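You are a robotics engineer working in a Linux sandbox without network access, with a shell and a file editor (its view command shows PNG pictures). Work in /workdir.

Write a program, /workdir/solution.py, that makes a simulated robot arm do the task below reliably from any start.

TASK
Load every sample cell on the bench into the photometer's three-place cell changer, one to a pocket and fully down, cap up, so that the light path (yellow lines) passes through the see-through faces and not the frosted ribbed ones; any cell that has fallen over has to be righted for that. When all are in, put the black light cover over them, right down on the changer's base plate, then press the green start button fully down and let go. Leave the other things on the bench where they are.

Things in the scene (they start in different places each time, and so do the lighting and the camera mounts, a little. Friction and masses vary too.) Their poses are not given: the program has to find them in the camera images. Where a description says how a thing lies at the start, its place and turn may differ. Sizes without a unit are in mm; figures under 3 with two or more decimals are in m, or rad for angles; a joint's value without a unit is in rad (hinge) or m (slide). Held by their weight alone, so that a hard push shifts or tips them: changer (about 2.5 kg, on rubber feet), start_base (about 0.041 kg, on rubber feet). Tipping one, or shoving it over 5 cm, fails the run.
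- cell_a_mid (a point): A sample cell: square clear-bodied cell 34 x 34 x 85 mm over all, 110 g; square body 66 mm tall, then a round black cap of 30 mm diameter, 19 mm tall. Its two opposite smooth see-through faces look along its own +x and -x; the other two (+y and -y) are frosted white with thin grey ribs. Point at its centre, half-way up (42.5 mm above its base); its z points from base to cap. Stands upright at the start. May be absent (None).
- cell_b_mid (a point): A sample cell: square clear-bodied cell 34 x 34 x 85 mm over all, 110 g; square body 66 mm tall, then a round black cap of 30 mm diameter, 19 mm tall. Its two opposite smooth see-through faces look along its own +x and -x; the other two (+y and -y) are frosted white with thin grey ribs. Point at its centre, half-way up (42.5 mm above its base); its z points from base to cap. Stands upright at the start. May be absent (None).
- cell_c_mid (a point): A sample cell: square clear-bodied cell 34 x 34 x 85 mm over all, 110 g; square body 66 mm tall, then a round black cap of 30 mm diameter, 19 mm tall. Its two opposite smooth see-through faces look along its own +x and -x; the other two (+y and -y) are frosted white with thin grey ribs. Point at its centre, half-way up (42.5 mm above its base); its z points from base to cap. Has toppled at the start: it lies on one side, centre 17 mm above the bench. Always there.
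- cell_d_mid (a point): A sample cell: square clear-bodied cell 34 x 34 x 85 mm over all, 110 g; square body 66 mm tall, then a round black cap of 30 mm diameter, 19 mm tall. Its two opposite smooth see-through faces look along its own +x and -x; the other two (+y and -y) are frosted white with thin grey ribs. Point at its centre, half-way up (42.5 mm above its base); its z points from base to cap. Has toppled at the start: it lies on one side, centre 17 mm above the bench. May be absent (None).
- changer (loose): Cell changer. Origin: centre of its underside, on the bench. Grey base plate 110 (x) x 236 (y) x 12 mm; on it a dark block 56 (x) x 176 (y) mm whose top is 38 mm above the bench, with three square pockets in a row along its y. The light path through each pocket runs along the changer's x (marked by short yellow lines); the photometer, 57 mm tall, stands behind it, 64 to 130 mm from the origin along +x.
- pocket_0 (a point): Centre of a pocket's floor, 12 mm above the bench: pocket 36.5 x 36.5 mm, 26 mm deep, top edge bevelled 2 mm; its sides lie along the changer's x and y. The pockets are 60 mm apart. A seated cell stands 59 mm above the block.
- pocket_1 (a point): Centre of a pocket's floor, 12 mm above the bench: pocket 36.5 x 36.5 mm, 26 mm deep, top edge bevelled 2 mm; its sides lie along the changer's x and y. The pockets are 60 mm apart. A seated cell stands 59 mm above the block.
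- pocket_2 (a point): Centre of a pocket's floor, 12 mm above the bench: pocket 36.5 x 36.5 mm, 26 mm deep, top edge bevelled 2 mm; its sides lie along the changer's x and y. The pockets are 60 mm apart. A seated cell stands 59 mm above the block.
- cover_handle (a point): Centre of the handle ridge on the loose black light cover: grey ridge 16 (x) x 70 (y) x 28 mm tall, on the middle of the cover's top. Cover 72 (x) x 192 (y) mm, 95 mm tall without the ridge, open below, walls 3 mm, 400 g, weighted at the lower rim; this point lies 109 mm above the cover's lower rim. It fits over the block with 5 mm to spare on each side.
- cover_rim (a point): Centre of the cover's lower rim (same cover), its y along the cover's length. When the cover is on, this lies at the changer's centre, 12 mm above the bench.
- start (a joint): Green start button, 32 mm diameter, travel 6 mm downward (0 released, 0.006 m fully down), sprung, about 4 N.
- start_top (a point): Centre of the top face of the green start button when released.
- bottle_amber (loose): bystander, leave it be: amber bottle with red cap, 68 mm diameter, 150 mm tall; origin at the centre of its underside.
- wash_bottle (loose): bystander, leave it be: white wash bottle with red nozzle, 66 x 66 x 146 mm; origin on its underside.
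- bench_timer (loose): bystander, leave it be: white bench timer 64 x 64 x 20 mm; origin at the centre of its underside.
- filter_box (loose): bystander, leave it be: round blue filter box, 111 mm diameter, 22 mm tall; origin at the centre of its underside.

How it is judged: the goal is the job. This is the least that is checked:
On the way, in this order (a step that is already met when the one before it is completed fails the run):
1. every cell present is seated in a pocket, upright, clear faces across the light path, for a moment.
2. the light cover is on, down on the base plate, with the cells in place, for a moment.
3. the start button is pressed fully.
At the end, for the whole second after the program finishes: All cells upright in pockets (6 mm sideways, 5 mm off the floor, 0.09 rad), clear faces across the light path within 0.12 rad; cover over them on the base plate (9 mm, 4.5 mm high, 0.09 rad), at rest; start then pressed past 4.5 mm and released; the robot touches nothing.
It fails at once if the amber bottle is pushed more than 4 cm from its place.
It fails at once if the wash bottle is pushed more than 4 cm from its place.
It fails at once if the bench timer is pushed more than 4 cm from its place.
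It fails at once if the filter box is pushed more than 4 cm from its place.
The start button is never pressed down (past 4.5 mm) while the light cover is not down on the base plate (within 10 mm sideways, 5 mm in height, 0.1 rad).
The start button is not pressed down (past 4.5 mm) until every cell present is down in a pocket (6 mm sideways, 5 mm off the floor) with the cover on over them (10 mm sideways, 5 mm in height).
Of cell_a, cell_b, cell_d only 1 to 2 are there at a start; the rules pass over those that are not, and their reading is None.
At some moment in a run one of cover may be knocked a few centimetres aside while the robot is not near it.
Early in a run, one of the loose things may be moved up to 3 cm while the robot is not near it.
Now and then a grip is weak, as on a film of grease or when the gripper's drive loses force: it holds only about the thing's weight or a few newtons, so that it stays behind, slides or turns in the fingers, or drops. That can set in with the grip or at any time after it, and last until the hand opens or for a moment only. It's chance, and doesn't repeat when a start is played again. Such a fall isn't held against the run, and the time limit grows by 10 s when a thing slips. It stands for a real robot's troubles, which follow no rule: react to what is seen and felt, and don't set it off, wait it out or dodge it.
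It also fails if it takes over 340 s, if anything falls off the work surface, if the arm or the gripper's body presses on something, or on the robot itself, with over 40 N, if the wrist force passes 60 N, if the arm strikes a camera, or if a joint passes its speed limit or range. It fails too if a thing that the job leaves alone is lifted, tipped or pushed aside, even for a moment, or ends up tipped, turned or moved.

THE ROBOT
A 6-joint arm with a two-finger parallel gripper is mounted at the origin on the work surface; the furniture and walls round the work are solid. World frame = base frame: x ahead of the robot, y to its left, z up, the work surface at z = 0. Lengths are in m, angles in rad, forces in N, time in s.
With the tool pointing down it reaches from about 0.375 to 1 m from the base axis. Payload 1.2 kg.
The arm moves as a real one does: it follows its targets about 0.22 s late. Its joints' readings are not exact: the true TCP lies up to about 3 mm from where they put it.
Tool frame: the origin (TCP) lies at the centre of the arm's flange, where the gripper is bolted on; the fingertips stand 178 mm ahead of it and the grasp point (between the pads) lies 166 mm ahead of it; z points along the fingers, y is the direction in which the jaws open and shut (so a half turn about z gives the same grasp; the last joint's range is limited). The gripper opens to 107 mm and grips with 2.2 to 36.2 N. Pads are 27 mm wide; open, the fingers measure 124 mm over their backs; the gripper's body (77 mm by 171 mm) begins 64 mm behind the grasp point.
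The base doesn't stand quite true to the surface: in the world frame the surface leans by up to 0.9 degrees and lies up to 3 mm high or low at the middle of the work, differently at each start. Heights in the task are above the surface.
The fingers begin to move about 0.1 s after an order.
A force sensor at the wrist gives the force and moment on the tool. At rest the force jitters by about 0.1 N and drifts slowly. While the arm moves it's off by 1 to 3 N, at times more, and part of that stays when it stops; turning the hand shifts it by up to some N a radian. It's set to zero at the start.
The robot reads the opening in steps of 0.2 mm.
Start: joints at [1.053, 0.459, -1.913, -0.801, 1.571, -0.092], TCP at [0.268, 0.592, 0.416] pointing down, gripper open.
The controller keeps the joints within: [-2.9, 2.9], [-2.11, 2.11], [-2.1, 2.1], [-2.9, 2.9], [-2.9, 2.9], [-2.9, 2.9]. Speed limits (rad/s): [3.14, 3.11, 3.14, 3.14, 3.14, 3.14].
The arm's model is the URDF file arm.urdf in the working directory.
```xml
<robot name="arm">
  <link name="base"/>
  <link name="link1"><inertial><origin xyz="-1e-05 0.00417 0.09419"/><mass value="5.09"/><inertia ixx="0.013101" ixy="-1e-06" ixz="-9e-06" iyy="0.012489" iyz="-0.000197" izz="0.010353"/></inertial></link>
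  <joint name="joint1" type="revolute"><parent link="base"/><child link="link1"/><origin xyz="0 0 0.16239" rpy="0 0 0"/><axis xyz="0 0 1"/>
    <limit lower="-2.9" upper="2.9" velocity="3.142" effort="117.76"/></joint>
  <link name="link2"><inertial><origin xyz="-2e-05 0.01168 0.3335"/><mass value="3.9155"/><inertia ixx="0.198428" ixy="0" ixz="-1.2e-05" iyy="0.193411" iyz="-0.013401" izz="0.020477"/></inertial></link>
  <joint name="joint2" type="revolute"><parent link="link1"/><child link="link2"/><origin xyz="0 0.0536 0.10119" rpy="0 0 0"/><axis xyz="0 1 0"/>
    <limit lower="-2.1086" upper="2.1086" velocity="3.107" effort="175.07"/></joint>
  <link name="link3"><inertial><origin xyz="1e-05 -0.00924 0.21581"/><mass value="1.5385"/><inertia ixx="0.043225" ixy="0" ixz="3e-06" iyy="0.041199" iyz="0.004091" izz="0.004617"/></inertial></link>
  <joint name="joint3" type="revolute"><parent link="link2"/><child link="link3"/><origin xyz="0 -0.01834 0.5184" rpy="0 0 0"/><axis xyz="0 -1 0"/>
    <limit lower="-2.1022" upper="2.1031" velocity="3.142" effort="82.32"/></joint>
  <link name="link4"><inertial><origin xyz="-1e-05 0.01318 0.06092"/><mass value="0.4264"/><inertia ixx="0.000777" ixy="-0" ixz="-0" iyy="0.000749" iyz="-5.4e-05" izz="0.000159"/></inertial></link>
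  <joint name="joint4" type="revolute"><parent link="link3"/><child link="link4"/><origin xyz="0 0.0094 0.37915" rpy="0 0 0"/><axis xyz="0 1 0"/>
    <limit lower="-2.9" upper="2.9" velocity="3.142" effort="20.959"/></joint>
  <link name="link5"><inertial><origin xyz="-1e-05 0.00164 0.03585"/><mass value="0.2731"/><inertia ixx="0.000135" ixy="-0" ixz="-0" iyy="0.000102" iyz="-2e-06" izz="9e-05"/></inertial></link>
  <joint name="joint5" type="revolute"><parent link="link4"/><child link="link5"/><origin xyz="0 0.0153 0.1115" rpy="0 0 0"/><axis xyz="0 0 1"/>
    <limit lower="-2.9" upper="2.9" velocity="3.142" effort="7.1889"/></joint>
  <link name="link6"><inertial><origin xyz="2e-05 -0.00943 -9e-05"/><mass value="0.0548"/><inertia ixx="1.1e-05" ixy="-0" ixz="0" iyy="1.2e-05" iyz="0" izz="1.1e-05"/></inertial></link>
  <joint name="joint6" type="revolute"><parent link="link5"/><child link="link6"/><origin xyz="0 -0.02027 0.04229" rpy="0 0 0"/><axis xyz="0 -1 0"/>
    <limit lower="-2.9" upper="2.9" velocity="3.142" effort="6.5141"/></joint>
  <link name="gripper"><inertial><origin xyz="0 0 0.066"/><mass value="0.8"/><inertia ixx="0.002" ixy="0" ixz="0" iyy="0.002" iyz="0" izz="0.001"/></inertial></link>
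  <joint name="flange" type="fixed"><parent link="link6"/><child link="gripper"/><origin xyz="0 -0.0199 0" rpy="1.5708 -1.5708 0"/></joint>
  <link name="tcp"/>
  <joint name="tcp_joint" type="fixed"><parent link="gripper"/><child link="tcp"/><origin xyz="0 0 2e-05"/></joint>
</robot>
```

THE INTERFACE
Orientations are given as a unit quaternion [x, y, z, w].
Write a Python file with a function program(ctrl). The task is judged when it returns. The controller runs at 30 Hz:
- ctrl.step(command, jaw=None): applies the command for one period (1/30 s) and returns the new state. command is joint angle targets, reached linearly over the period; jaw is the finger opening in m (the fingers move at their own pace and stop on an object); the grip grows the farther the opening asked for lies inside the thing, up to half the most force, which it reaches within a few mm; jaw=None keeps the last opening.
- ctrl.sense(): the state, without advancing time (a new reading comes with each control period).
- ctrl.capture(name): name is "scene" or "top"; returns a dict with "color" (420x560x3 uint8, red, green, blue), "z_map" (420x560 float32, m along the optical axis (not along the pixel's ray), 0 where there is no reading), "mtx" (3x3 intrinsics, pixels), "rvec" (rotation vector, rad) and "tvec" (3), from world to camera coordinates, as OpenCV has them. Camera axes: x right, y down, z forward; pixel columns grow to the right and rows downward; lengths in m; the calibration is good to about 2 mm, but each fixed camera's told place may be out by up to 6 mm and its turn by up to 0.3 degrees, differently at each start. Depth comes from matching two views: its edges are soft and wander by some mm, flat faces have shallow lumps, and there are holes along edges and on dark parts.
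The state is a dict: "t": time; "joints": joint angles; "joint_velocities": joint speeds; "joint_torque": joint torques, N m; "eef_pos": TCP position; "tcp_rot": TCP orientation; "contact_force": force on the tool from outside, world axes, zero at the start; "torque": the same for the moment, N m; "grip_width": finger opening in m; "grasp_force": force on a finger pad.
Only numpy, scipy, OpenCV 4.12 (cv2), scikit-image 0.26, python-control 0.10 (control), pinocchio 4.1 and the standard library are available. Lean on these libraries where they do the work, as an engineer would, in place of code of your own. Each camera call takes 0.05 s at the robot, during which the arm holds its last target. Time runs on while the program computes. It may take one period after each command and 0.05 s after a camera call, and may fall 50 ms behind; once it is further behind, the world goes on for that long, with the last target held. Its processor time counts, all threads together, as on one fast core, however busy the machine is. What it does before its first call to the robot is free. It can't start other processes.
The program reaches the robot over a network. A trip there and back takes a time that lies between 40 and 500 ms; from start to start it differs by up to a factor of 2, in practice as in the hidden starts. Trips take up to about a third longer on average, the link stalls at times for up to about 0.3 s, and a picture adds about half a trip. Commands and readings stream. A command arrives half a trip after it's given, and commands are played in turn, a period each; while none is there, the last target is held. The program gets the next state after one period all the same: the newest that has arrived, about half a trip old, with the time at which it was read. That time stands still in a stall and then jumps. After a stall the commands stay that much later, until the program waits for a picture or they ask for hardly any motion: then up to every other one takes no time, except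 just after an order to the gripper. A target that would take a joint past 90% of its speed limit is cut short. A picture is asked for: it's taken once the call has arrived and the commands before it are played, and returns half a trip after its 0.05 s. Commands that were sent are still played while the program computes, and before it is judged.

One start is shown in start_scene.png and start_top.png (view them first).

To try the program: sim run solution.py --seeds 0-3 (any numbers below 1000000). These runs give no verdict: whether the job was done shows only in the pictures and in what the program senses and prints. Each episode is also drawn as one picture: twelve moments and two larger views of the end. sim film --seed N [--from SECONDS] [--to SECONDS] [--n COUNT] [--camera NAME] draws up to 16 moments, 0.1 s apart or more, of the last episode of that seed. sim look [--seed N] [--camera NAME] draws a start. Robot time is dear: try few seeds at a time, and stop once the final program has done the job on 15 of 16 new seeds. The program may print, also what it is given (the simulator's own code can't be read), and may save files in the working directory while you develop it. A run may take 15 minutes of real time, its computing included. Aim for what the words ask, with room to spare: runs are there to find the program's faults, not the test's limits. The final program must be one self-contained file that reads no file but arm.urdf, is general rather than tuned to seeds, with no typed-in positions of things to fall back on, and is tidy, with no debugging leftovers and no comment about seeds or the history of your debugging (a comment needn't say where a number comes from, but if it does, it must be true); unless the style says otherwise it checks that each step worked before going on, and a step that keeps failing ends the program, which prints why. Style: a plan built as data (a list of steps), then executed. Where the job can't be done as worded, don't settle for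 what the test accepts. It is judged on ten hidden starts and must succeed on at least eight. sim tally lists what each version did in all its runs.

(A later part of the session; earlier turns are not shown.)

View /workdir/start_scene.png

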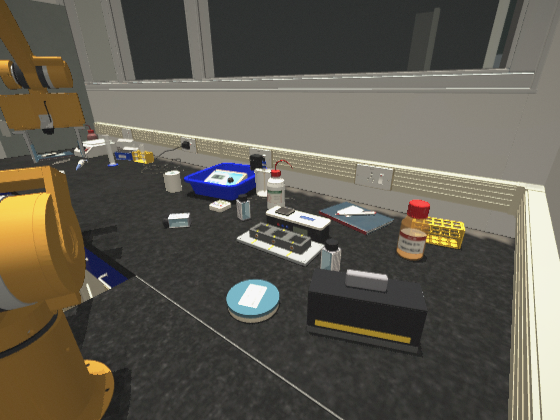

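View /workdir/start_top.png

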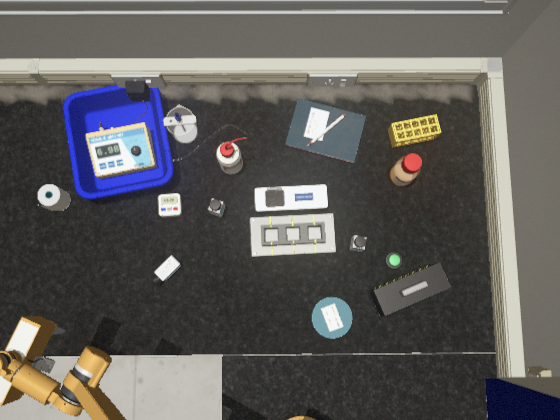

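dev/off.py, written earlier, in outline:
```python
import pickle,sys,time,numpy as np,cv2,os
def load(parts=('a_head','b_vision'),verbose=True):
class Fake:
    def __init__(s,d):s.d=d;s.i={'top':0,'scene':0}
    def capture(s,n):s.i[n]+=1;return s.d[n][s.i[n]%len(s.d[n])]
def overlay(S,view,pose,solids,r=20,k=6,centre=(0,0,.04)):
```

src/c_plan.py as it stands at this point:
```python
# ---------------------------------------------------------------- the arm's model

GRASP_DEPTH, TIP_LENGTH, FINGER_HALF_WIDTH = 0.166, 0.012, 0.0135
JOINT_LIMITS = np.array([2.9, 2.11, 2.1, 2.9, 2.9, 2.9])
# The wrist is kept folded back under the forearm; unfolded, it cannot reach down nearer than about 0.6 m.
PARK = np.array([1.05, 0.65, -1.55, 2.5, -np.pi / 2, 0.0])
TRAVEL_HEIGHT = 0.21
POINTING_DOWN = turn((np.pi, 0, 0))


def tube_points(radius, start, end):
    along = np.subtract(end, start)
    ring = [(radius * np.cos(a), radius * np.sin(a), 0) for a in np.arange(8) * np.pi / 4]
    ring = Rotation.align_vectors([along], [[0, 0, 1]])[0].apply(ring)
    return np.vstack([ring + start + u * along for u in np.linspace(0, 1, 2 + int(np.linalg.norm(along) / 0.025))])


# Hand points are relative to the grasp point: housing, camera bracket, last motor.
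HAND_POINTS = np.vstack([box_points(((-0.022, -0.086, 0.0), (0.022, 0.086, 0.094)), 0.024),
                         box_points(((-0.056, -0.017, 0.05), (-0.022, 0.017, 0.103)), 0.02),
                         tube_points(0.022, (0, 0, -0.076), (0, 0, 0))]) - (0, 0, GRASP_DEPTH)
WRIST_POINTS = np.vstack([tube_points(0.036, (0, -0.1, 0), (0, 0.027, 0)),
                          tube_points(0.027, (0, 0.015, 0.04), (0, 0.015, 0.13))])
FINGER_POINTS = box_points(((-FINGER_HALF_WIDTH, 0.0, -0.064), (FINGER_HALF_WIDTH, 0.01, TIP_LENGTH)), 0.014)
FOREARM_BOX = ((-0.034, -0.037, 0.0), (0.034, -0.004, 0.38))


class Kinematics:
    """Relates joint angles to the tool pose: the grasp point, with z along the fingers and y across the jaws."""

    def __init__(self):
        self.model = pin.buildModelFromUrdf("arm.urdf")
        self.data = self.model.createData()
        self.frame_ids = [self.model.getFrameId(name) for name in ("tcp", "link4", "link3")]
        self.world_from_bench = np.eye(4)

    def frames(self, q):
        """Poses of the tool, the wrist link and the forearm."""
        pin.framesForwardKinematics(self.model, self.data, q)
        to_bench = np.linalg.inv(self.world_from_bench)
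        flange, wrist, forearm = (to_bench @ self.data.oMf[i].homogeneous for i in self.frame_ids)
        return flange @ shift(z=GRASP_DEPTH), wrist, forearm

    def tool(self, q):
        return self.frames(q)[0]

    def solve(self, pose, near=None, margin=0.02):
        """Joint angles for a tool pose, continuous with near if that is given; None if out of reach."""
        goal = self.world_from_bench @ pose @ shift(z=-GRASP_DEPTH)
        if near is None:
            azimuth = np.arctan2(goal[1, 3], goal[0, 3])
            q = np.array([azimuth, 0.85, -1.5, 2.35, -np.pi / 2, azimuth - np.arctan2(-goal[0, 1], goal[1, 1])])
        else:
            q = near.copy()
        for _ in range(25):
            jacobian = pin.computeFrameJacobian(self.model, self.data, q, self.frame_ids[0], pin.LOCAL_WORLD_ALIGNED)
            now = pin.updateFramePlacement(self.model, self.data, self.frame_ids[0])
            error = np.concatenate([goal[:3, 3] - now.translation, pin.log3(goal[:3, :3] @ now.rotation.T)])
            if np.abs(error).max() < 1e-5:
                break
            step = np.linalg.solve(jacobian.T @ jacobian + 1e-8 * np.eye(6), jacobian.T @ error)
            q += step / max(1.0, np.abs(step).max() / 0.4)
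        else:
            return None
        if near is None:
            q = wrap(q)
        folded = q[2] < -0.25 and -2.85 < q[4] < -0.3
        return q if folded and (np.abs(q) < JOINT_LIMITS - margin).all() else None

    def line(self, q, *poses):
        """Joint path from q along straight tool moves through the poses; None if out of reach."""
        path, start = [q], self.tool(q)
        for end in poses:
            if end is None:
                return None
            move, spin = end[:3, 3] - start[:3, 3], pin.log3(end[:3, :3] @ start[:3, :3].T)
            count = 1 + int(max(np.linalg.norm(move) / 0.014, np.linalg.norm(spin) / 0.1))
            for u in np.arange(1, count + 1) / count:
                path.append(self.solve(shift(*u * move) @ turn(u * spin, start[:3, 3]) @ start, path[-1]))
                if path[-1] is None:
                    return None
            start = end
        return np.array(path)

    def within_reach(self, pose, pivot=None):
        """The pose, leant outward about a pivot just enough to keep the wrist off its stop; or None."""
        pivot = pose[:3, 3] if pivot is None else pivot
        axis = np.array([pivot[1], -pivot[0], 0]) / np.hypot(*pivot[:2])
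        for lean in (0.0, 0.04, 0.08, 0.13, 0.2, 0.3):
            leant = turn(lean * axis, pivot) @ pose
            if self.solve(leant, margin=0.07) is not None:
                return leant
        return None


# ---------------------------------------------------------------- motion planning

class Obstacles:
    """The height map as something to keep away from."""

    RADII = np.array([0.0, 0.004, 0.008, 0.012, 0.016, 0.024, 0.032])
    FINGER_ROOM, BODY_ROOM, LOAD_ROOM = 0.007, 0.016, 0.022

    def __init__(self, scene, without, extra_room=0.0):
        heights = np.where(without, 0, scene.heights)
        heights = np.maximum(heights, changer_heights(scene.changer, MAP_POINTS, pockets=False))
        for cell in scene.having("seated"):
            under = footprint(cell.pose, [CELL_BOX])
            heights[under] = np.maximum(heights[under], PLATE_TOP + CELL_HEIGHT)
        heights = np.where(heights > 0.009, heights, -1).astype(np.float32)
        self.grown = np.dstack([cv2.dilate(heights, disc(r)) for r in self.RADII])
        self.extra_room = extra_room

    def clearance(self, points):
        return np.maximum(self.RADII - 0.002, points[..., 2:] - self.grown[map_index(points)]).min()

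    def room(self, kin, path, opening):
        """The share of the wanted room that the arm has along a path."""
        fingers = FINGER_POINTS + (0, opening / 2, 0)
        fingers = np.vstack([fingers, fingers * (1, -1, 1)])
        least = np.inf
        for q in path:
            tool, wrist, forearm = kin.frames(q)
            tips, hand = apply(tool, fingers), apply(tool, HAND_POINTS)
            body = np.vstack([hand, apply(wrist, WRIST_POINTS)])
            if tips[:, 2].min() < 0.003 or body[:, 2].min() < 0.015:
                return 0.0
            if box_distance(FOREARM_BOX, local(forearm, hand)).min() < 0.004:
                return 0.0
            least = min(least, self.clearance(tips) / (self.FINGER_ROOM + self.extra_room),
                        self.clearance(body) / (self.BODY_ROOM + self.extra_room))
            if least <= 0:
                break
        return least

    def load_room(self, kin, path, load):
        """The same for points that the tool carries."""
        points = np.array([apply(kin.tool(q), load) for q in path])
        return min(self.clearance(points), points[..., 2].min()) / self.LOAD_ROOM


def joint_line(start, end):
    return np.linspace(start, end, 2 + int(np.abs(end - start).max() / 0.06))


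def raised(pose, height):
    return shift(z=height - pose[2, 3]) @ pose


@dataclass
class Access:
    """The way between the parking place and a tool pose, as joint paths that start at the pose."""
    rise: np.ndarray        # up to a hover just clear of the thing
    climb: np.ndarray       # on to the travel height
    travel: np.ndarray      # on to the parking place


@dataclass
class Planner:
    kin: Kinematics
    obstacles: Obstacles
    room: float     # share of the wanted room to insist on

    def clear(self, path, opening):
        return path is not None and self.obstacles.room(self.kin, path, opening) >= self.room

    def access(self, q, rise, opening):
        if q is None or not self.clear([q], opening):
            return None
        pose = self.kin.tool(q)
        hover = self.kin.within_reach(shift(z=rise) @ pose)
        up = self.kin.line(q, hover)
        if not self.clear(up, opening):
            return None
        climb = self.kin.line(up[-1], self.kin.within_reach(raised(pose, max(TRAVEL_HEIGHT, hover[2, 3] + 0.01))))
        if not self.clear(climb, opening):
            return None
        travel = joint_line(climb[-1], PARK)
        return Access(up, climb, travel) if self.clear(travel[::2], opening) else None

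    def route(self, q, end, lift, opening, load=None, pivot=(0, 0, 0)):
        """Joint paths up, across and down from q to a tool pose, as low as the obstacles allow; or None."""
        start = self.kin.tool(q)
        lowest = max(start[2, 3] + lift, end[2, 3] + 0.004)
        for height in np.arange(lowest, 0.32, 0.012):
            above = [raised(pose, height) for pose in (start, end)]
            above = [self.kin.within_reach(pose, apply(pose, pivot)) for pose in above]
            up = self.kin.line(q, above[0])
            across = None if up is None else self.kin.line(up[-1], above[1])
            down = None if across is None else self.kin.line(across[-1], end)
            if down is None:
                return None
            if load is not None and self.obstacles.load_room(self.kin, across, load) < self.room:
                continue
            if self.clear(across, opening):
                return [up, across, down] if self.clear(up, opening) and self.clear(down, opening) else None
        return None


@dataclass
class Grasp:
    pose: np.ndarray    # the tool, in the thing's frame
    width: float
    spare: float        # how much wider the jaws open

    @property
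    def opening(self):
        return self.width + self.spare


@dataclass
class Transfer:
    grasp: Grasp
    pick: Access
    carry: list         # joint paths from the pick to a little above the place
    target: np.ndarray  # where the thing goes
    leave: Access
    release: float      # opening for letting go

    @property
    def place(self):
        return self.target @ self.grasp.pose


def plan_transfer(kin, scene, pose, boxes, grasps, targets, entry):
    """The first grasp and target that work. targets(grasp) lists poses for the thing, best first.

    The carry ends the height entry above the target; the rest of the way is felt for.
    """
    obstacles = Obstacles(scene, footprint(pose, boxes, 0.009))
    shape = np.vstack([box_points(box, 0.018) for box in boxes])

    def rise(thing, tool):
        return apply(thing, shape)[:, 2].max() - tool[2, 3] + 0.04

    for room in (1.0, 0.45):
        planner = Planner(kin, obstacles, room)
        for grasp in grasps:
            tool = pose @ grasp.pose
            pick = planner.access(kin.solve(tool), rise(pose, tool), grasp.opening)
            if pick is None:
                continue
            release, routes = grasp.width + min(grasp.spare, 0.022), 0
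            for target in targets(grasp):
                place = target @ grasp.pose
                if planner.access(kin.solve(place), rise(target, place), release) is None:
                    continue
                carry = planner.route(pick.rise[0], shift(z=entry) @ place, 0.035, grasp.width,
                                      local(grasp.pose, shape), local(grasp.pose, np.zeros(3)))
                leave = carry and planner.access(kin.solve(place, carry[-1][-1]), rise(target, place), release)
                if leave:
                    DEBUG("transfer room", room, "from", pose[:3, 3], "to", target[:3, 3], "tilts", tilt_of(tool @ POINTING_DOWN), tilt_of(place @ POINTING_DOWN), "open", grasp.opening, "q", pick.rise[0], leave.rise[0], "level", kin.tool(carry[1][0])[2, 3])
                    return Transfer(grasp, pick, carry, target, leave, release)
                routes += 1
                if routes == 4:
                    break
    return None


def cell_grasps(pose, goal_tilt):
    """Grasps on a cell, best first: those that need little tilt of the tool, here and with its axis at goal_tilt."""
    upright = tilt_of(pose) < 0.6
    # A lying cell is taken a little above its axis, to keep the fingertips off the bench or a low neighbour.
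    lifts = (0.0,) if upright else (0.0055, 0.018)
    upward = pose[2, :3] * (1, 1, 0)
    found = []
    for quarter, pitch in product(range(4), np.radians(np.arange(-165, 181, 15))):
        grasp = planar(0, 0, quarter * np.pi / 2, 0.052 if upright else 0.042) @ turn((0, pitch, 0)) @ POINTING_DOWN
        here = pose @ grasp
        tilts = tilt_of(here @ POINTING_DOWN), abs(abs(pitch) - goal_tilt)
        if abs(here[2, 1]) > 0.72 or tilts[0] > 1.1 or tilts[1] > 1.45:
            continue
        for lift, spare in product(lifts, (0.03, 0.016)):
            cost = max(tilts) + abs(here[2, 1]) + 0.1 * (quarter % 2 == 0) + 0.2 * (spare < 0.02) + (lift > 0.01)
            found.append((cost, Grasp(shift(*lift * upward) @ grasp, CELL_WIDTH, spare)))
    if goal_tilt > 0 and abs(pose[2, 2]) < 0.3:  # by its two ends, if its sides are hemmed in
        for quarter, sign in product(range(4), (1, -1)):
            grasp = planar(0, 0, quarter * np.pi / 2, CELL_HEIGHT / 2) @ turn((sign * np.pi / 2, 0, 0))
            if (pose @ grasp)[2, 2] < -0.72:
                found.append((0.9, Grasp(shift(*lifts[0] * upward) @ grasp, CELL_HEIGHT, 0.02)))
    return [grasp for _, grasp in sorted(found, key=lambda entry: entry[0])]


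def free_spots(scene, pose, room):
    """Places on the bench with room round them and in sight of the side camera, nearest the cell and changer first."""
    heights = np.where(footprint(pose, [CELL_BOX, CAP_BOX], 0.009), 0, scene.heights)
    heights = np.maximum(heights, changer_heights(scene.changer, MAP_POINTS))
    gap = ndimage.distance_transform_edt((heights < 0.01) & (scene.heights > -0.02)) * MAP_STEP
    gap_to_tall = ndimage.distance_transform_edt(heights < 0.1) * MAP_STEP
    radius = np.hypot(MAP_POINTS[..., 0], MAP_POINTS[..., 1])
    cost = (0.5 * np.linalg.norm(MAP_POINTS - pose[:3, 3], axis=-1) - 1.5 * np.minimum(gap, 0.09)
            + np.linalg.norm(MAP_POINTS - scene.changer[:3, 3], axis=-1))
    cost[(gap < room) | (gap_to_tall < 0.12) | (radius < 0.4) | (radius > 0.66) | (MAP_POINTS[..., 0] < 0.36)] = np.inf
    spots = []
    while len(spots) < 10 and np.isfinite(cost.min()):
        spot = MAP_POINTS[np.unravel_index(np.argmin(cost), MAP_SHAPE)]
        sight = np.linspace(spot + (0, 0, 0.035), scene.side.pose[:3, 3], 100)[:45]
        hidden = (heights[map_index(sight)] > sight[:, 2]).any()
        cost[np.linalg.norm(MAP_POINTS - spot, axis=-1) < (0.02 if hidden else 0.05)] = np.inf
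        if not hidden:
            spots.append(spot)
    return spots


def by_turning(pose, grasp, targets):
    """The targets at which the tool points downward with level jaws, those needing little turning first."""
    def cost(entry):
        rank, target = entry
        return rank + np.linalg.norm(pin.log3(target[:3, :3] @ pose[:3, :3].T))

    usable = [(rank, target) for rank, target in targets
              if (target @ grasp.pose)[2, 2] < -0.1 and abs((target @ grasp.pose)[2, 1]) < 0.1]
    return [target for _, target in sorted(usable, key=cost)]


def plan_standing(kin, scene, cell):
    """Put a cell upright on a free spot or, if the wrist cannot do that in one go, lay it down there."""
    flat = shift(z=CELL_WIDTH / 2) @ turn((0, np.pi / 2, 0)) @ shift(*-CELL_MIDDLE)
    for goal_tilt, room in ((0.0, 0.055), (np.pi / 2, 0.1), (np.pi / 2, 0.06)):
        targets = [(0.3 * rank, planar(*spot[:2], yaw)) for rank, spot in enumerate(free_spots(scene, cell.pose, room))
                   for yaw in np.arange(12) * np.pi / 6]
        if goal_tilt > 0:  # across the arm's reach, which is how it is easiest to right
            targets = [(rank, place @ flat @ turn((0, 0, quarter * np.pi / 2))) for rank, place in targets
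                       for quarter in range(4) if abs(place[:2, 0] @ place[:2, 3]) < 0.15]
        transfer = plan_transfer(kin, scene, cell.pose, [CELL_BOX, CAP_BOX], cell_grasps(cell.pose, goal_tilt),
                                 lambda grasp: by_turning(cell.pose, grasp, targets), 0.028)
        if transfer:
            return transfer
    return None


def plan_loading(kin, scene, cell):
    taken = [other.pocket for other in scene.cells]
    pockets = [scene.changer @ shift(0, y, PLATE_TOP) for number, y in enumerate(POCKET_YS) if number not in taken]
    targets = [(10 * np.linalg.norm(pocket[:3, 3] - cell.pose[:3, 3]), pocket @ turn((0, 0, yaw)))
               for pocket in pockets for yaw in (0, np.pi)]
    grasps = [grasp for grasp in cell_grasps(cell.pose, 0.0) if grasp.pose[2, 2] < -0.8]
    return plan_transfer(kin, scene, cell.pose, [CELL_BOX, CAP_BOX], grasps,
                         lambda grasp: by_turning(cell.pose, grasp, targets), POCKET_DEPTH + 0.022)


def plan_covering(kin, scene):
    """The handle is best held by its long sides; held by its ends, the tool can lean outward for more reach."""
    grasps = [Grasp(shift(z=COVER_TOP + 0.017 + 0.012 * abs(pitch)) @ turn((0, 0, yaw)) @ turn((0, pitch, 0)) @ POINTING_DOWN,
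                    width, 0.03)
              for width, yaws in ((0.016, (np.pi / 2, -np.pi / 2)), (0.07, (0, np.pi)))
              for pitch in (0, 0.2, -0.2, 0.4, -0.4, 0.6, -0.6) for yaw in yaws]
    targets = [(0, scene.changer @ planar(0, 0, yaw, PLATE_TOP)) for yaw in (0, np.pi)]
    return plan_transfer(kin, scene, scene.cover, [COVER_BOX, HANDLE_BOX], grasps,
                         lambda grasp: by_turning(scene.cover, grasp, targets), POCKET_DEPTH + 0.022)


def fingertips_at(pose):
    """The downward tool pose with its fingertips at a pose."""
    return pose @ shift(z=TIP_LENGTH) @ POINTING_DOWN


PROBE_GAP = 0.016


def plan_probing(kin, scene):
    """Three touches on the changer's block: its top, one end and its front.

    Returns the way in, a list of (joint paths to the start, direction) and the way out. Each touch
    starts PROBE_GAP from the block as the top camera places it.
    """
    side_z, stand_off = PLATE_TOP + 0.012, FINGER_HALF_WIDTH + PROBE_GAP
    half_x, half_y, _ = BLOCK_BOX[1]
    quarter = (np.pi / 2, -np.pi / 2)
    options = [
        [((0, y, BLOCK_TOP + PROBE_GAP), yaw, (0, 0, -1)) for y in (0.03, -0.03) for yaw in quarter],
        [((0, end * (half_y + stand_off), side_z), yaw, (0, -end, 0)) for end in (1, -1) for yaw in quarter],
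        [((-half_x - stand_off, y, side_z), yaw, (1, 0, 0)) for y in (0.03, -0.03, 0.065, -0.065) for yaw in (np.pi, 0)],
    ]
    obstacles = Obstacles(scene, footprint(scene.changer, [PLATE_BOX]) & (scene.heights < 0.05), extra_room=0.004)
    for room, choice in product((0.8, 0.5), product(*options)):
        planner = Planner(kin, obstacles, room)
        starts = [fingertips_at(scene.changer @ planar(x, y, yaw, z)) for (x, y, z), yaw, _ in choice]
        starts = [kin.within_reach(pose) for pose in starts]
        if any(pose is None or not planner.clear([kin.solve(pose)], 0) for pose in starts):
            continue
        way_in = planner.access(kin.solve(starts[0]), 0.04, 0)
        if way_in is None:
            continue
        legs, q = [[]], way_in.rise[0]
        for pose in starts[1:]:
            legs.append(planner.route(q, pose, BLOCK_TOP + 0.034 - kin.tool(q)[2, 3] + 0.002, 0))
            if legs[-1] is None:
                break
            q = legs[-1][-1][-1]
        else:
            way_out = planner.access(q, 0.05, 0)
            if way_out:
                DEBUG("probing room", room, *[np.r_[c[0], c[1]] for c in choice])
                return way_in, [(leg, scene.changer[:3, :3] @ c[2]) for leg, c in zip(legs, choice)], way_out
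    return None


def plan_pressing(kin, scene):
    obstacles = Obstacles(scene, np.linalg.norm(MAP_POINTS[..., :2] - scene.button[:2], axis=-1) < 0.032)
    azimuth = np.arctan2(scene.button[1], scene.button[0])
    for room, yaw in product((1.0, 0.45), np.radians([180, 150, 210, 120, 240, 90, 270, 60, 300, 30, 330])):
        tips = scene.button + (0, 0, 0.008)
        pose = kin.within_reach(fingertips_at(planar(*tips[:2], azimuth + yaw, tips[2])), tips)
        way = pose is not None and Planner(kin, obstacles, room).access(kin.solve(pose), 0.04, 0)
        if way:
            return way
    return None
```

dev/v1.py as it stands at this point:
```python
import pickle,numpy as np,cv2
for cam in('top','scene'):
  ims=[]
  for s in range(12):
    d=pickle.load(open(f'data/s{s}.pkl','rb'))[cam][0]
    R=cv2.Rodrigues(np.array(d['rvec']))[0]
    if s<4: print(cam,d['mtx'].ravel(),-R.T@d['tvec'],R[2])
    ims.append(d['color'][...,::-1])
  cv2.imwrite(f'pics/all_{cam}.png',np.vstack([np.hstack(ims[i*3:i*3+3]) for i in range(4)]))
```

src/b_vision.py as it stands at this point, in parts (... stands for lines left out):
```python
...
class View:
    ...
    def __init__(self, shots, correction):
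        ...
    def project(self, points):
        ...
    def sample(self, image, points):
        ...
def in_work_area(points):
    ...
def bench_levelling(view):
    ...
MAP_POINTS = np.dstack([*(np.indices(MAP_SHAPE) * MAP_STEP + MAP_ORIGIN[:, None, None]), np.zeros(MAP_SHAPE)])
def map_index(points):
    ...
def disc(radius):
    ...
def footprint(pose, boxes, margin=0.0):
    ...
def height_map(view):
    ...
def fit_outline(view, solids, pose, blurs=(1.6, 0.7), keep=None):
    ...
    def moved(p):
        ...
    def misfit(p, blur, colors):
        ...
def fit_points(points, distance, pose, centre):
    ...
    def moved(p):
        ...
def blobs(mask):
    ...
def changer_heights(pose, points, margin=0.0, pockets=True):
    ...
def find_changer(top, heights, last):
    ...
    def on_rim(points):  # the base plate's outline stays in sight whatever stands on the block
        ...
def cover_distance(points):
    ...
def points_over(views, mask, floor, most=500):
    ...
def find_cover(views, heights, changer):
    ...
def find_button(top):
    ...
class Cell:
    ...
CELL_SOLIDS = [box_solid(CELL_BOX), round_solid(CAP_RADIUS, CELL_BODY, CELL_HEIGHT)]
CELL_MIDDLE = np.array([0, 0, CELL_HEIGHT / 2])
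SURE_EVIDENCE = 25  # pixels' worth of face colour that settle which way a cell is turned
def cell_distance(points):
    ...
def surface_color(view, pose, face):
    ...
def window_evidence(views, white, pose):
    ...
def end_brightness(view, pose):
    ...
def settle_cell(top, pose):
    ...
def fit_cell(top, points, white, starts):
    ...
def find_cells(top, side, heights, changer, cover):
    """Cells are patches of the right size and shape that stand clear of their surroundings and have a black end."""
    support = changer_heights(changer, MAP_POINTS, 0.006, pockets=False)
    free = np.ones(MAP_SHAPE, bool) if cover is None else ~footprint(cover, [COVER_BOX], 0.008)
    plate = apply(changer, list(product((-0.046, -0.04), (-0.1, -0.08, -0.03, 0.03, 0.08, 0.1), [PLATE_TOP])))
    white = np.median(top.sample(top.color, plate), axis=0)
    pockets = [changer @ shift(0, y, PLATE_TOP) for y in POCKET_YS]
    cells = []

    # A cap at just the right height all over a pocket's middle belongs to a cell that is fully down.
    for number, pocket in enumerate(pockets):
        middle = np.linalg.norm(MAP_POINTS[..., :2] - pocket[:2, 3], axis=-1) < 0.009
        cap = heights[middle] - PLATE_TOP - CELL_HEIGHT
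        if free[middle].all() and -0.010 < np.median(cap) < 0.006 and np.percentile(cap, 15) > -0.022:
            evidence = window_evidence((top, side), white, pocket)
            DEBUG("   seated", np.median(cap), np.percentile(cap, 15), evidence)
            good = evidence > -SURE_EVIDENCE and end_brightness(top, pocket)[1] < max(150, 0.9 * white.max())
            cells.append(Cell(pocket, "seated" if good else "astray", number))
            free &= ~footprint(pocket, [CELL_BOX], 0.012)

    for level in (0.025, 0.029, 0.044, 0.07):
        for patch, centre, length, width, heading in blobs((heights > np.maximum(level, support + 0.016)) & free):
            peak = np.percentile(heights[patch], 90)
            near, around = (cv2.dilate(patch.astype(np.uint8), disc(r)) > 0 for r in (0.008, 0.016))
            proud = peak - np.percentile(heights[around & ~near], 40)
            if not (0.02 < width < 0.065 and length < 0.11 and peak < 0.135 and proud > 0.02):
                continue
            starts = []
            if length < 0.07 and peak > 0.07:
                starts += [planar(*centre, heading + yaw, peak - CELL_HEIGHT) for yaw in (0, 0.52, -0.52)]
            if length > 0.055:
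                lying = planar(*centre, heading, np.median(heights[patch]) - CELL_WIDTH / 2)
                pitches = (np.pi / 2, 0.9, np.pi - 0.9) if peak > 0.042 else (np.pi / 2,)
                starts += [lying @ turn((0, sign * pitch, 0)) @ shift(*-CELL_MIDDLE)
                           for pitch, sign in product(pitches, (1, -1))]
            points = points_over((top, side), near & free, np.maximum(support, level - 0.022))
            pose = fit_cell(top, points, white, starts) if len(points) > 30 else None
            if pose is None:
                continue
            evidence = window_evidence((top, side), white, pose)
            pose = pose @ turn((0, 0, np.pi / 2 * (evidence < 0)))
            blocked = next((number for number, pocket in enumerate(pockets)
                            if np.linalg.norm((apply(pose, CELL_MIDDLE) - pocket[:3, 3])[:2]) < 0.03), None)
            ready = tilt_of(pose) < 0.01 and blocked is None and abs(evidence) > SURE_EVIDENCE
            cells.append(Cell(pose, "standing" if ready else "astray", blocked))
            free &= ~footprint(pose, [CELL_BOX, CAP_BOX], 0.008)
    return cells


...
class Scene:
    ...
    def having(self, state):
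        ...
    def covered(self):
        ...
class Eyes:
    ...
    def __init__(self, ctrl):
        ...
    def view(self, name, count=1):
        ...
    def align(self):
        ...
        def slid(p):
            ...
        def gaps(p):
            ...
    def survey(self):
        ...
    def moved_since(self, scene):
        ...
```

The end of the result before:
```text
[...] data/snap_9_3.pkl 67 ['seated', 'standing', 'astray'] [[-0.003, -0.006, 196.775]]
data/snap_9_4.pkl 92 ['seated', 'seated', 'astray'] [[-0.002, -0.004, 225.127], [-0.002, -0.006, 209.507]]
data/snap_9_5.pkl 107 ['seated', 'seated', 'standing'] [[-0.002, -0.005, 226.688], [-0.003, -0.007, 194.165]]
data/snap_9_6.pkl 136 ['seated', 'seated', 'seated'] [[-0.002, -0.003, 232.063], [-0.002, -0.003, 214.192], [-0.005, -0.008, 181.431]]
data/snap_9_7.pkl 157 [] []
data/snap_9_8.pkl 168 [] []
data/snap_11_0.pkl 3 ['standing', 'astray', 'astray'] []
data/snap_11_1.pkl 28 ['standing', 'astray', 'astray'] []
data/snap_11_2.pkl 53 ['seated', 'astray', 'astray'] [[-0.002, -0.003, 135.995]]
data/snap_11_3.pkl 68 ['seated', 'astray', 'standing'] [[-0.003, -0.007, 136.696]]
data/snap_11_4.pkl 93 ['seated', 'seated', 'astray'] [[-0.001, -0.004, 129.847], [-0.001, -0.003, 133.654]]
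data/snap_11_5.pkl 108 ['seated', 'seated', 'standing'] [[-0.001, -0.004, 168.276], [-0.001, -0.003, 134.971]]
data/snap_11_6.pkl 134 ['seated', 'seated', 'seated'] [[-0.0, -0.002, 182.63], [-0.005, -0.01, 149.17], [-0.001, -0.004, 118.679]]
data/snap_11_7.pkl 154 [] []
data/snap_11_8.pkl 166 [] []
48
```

```bash
cd /workdir; sed -i 's/-0.010 < np.median(cap) < 0.006 and np.percentile(cap, 15) > -0.022/-0.014 < np.median(cap) < 0.006 and np.percentile(cap, 15) > -0.025/' src/b_vision.py
cat > dev/dry.py <<'E'
import sys,copy;sys.path.insert(0,'dev')
from off import *
S=load(('a_head','b_vision','c_plan'),False);k=S.Kinematics();rng=np.random.default_rng(0)
last=[]
def D(*a):
    if a[0]=='transfer room':last[:]=[a[1],a[7],a[8],a[10]]
CB=[S.CELL_BOX,S.CAP_BOX]
def put(sc,pose,boxes):
    for b in boxes:
        m=S.footprint(pose,[b]);sc.heights[m]=np.maximum(sc.heights[m],S.apply(pose,S.box_points(b,1))[:,2].max())
def clear(sc,pose,boxes,m=.012):
    f=S.footprint(pose,boxes,m);sc.heights[f]=S.changer_heights(sc.changer,S.MAP_POINTS)[f]
def move(sc,c,tr,state):
    clear(sc,c.pose,CB);c.pose=tr.target;put(sc,c.pose,CB);c.state=state;c.pocket=None
    if state=='seated':c.pocket=int(np.argmin(np.abs(S.local(sc.changer,c.pose[:3,3])[1]-np.array(S.POCKET_YS))))
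def fmt(n,t):return f'{n}'+('*' if last[0]<1 else '')+(f'[{time.process_time()-t:.1f}s]' if time.process_time()-t>.8 else '')
def cells(sc):
    out=[]
    for i in range(12):
        t=time.process_time();st=sc.having('standing');As=sc.having('astray')
        if not st+As:return out
        for c in st:
            tr=S.plan_loading(k,sc,c)
            if tr:move(sc,c,tr,'seated');out.append(fmt('L'+('t' if last[1]>.05 else ''),t));break
        else:
            for c in st+As:
                tr=S.plan_standing(k,sc,c)
                if tr:up=tr.target[2,2]>.9;move(sc,c,tr,'standing' if up else 'astray');out.append(fmt('S' if up else 'lay',t));break
            else:return out+['STUCK%.0fs'%(time.process_time()-t)+str([np.round(c.pose[:3,3],3).tolist() for c in st+As])]
    return out+['LOOP']
for s in range(int(sys.argv[1]),int(sys.argv[2])):
    S.DEBUG=lambda *a:None
    e=S.Eyes(Fake(pickle.load(open(f'data/s{s}.pkl','rb'))));e.align();sc=e.survey();k.world_from_bench=e.world_from_bench;S.DEBUG=D
    line=[s,''.join(c.state[0] for c in sc.cells),'P' if S.plan_probing(k,sc) else 'NOPROBE']+cells(sc)
    if sc.cover is None or sc.button is None: print(*line,'MISSING',sc.cover is None,sc.button is None);continue
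    t=time.process_time();line.append(fmt('C',t)+'' if S.plan_covering(k,sc) else 'NOCOVER')
    cv=sc.cover;clear(sc,cv,[S.COVER_BOX],.02);base=sc.heights.copy();line.append('| knocked:')
    for j in range(8):
        a=rng.uniform(0,6.28);r=rng.uniform(.03,.075);p=S.shift(r*np.cos(a),r*np.sin(a))@cv@S.turn((0,0,rng.uniform(-.4,.4)))
        if base[S.footprint(p,[S.COVER_BOX])].max()>.011:continue
        sc.heights=base.copy();sc.cover=p;put(sc,p,[S.COVER_BOX,S.HANDLE_BOX]);t=time.process_time()
        line.append(fmt('e' if last[3]>.06 else 'c',t) if S.plan_covering(k,sc) else 'NO%s'%np.round([*p[:2,3],S.yaw_of(p)],2))
    sc.heights=base.copy();put(sc,sc.changer@S.shift(z=.012),[S.COVER_BOX,S.HANDLE_BOX]);line.append('B' if S.plan_pressing(k,sc) else 'NOPRESS')
    line.append('| drops:');put_=base.copy()
    for j in range(4):
        s2=copy.copy(sc);s2.heights=base.copy();s2.cover=cv;put(s2,cv,[S.COVER_BOX,S.HANDLE_BOX]);s2.cells=copy.deepcopy(sc.cells);c=s2.cells[-1];clear(s2,c.pose,CB,.004)
        for _ in range(50):
            p=sc.changer@S.planar(rng.uniform(-.18,.03),rng.uniform(-.18,.25),rng.uniform(0,6.28),.017)@S.turn((0,np.pi/2,0))@S.shift(*-S.CELL_MIDDLE)
            if s2.heights[S.footprint(p,CB)].max()<.011:break
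        c.pose=p;c.state='astray';c.pocket=None;put(s2,p,CB);line.append('-'.join(cells(s2)))
    print(*line,flush=True)
E
export OPENBLAS_NUM_THREADS=1; for i in 0 12 24 36; do python3 dev/dry.py $i $((i+12)) > /tmp/dry$i.txt 2>&1 & done; wait; cat /tmp/dry{0,12,24,36}.txt
```

```text
0 sas P L L S L C | knocked: c c c c B | drops: lay-lay-lay-lay-lay-lay-lay-lay-lay-lay-lay-lay-LOOP S-L S-L lay-lay-lay-lay-lay-lay-lay-lay-lay-lay-lay-lay-LOOP
1 as P L S L C | knocked: c c c B | drops: lay*-S-L lay-S-L lay-lay-lay-lay-lay-lay-lay-lay-lay-lay-lay-lay-LOOP lay-lay-lay-lay-lay-lay-lay-lay-lay-lay-lay-lay-LOOP
2 aas P L S L lay S L C | knocked: c B | drops: S*-L S-L S-L lay-S-L
3 sa P L S L C | knocked: c c c c c B | drops: S-L S-L S-L STUCK0s[[0.53, -0.26, 0.017]]
4 aas P L S L S L C | knocked: c c B | drops: STUCK0s[[0.418, -0.062, 0.017]] S*-L S-L S-L
5 sas P L L* S L C | knocked: c c c c B | drops: S-L lay-S-L lay-lay-lay-lay-lay-lay-lay-lay-lay-lay-lay-lay-LOOP S-L
6 aas P L S L S L C | knocked: B | drops: lay-S-L S-L S-L lay-S-L
7 aas P L S L S L C | knocked: e c B | drops: S-L S-L S-L lay-S-L
8 sas P L L S L C | knocked: c c c c B | drops: lay*-S-L S-L S-L S-L
9 aas P L S L S L C | knocked: c c c c c c B | drops: S-L S-L S-L lay-S-L
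10 sa P L S L C | knocked: c c B | drops: lay-lay-lay-lay-lay-lay-lay-lay-lay-lay-lay-lay-LOOP S-L S-L STUCK0s[[0.53, -0.176, 0.017]]
11 saa P L S L S L C | knocked: c B | drops: S-L lay-S-L lay-S-L S*-L
12 aas P L S* L S L C | knocked: c c B | drops: lay-S-L S-L S-L S-L
13 sa P L S L C | knocked: c c c c c B | drops: S-L lay-lay-lay-lay-lay-lay-lay-lay-lay-lay-lay-lay-LOOP lay-lay-lay-lay-lay-lay-lay-lay-lay-lay-lay-lay-LOOP lay-S-L
14 aa P S L S L C | knocked: c c e c c B | drops: S-L S-L S-L S-L
15 as P L S L MISSING True False
16 asa P L S L lay S L C | knocked: c c c c B | drops: S*-L lay-S-L lay-S-L lay-S-L
17 as P L S L C | knocked: c c c c c B | drops: lay-S-L S-L S-L S-L
18 as P L S L C | knocked: c c c B | drops: S-L S-L S*-L S-L
19 as P L S L C | knocked: c c c B | drops: S-L S-L lay-S-L lay-S-L
20 as P L S L C* | knocked: e c B | drops: S*-L S-L S-L S-L
21 as P L S L C | knocked: c B | drops: STUCK0s[[0.705, 0.204, 0.017]] S-L lay-S-L S-L
22 aaa P S L S L S L C | knocked: c c c c B | drops: S-L S-L S-L lay-S-L
23 aa P S L S L C | knocked: c c c c B | drops: S-L S-L S-L S-L
24 ss P L L C | knocked: c B | drops: lay-S-L S-L S-L lay-S-L
25 aas P L S L S L C | knocked: c c c c c B | drops: S-L lay-lay-lay-lay-lay-lay-lay-lay-lay-lay-lay-lay-LOOP lay-lay-lay-lay-lay-lay-lay-lay-lay-lay-lay-lay-LOOP S-L
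26 ssa P L L S L C | knocked: c c c c c B | drops: S-L S-L S-L S-L
27 aas P L S L lay lay S L C | knocked: c B | drops: S-L S-L lay-S-L lay-S-L
28 as P L S L C | knocked: c c c c B | drops: S-L S*-L S-L S-L
29 sas P L L S L C | knocked: c c c c B | drops: S-L lay-S-L lay-S-L S*-L
30 sa P L lay S L C | knocked: c c B | drops: S-L S-L S-L lay-S-L
31 aas P L S L S L MISSING True False
32 asa P L S L lay S L C | knocked: c c c c c B | drops: lay-S-L S-L S-L S-L
33 as P L S L C | knocked: c c c c c c B | drops: S-L STUCK0s[[0.641, 0.239, 0.017]] S-L lay-S-L
34 aa P S L S L C | knocked: c B | drops: S-L S-L S-L S-L
35 aa P S L S L C | knocked: c c c c c B | drops: lay-S-L S-L S-L S-L
36 aas P L S L S L C | knocked: c c B | drops: lay-S-L S-L S-L S*-L
37 as P L S L C | knocked: c c c c B | drops: lay*-S-L S-L S-L S-L
38 aas P L S L S L C | knocked: c B | drops: S*-L S-L S-L lay-S-L
39 as P Lt S L C | knocked: c c c B | drops: S-L S-L S-L lay-S-L
40 sas P L L S* L C | knocked: e B | drops: S-L lay-S-L S-L S-L
41 ass P L L S L C | knocked: c c* c c c B | drops: S-L lay-S-L lay-S-L lay-S-L
42 as P L S L C | knocked: c c B | drops: S-L S-L S-L S*-L
43 ass P L L S L C | knocked: c e c c e B | drops: S*-L S-L S-L S-L
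44 aa P S L lay S L C | knocked: B | drops: lay*-S-L S-L S-L S-L
45 aa P S L S L C | knocked: c c c B | drops: S-L S-L S-L S-L
46 ass P L L S L C | knocked: c c c c c c c B | drops: S-L lay-lay-lay-lay-lay-lay-lay-lay-lay-lay-lay-lay-LOOP S-L S-L
47 aas P L S L S L C | knocked: c c B | drops: lay-S-L S-L S-L S*-L
```

```bash
cd /workdir; cat > /tmp/t.py <<'E'
import sys;sys.path.insert(0,'dev')
from off import *
S=load(verbose=False);ims=[]
for s in(15,31,24):
    e=S.Eyes(Fake(pickle.load(open(f'data/s{s}.pkl','rb'))));e.align()
    ob=S.blobs
    def bl(m):
        for b in ob(m):
            if b[2]<.3:print('  blob',np.round(b[1],3),round(b[2],3),round(b[3],3))
            yield b
    S.blobs=bl;S.DEBUG=print;print('seed',s);sc=e.survey();S.blobs=ob;S.DEBUG=lambda *a:None
    ims+=[cv2.resize(e.top.color[90:350,130:500,::-1].astype(np.uint8),(740,520)),cv2.resize(cv2.applyColorMap(np.clip(sc.heights[::-1,::-1][30:210,60:330]*1400+20,0,255).astype(np.uint8),cv2.COLORMAP_TURBO),(740,520),interpolation=0)]
cv2.imwrite('pics/c.png',tiles(ims,2))
E
python3 /tmp/t.py
```

View /workdir/pics/c.png

```text
seed 15
cell? 0.0062994585742857144
  blob [ 0.252 -0.554] 0.116 0.032
  blob [ 0.424 -0.56 ] 0.012 0.012
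  blob [ 0.464 -0.554] 0.036 0.032
  blob [0.512 0.288] 0.028 0.02
  blob [ 0.588 -0.388] 0.148 0.079
  blob [ 0.252 -0.554] 0.116 0.032
  blob [ 0.424 -0.56 ] 0.012 0.012
  blob [ 0.464 -0.554] 0.036 0.032
  blob [ 0.252 -0.554] 0.116 0.032
  blob [ 0.424 -0.56 ] 0.012 0.012
  blob [ 0.464 -0.554] 0.036 0.032
  blob [ 0.326 -0.111] 0.05 0.037
  blob [0.49  0.184] 0.075 0.035
cell? 0.0018632469422035585 0
  blob [0.516 0.29 ] 0.048 0.044
cell? 0.0015614541069786923 0
  blob [ 0.595 -0.37 ] 0.221 0.099
  blob [ 0.705 -0.308] 0.102 0.081
  blob [0.74  0.172] 0.092 0.076
  blob [ 0.595 -0.368] 0.217 0.097
  blob [ 0.707 -0.307] 0.103 0.078
  blob [0.741 0.171] 0.096 0.073
  blob [ 0.593 -0.366] 0.213 0.089
  blob [ 0.702 -0.302] 0.08 0.08
  blob [0.736 0.172] 0.076 0.068
  blob [ 0.591 -0.363] 0.2 0.082
  blob [ 0.702 -0.302] 0.08 0.072
  blob [0.734 0.17 ] 0.072 0.064
seed 31
cell? 0.005439450989612352
  blob [ 0.346 -0.554] 0.272 0.04
  blob [ 0.308 -0.508] 0.156 0.028
  blob [ 0.418 -0.508] 0.04 0.02
  blob [ 0.482 -0.509] 0.067 0.025
  blob [ 0.556 -0.556] 0.06 0.036
  blob [ 0.546 -0.51 ] 0.04 0.024
  blob [ 0.628 -0.378] 0.149 0.079
  blob [ 0.621 -0.507] 0.038 0.022
  blob [ 0.67  -0.534] 0.137 0.069
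  blob [ 0.732 -0.272] 0.012 0.012
  blob [0.794 0.244] 0.02 0.016
  blob [ 0.346 -0.554] 0.272 0.04
  blob [ 0.556 -0.556] 0.06 0.036
  blob [ 0.646 -0.552] 0.072 0.044
  blob [0.792 0.246] 0.016 0.012
  blob [ 0.346 -0.554] 0.272 0.04
  blob [ 0.556 -0.556] 0.06 0.036
  blob [ 0.646 -0.552] 0.072 0.044
  blob [ 0.428 -0.174] 0.048 0.036
  blob [0.432 0.062] 0.074 0.034
cell? 0.0016051769383763972 0
  blob [0.498 0.297] 0.076 0.033
cell? 0.001883363116412633 0
  blob [ 0.551 -0.155] 0.046 0.038
cell? 0.001494902837644677 0
  blob [ 0.621 -0.367] 0.229 0.092
  blob [ 0.752 -0.262] 0.101 0.078
  blob [0.775 0.237] 0.095 0.084
  blob [ 0.621 -0.367] 0.229 0.092
  blob [ 0.75  -0.258] 0.094 0.074
  blob [0.773 0.237] 0.086 0.083
  blob [ 0.619 -0.364] 0.219 0.085
  blob [ 0.752 -0.258] 0.092 0.069
  blob [0.767 0.239] 0.078 0.077
  blob [ 0.618 -0.361] 0.209 0.081
  blob [ 0.75  -0.254] 0.072 0.072
  blob [0.768 0.237] 0.076 0.073
seed 24
cell? 0.006461964586737658
  blob [ 0.292 -0.542] 0.228 0.032
  blob [ 0.288 -0.5  ] 0.052 0.028
  blob [ 0.352 -0.496] 0.028 0.012
  blob [ 0.382 -0.492] 0.016 0.012
  blob [ 0.448 -0.488] 0.012 0.012
  blob [ 0.464 -0.488] 0.012 0.012
  blob [ 0.508 -0.492] 0.06 0.02
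  blob [0.498 0.242] 0.016 0.016
  blob [ 0.526 -0.16 ] 0.02 0.016
  blob [ 0.564 -0.544] 0.036 0.02
  blob [ 0.582 -0.492] 0.016 0.012
  blob [ 0.628 -0.231] 0.195 0.084
  blob [ 0.604 -0.504] 0.012 0.012
  blob [ 0.754 -0.294] 0.024 0.016
  blob [0.483 0.423] 0.08 0.03
cell? 0.0015861163424431028 0
  blob [0.5   0.245] 0.042 0.042
cell? 0.001554959004536169 0
  blob [ 0.528 -0.166] 0.044 0.04
cell? 0.0011846953021313357 0
  blob [ 0.608 -0.34 ] 0.012 0.012
  blob [ 0.66 -0.34] 0.02 0.02
  blob [0.706 0.256] 0.086 0.075
  blob [ 0.668 -0.308] 0.012 0.012
  blob [ 0.676 -0.232] 0.012 0.012
  blob [ 0.745 -0.274] 0.11 0.082
  blob [0.482 0.422] 0.072 0.027
cell? 0.0015434418743490155 0
  blob [ 0.608 -0.34 ] 0.012 0.012
  blob [0.706 0.256] 0.086 0.075
  blob [ 0.668 -0.308] 0.012 0.012
  blob [ 0.745 -0.273] 0.109 0.077
  blob [0.702 0.258] 0.08 0.072
  blob [ 0.741 -0.266] 0.09 0.078
  blob [0.701 0.253] 0.069 0.066
  blob [ 0.737 -0.268] 0.083 0.069
```

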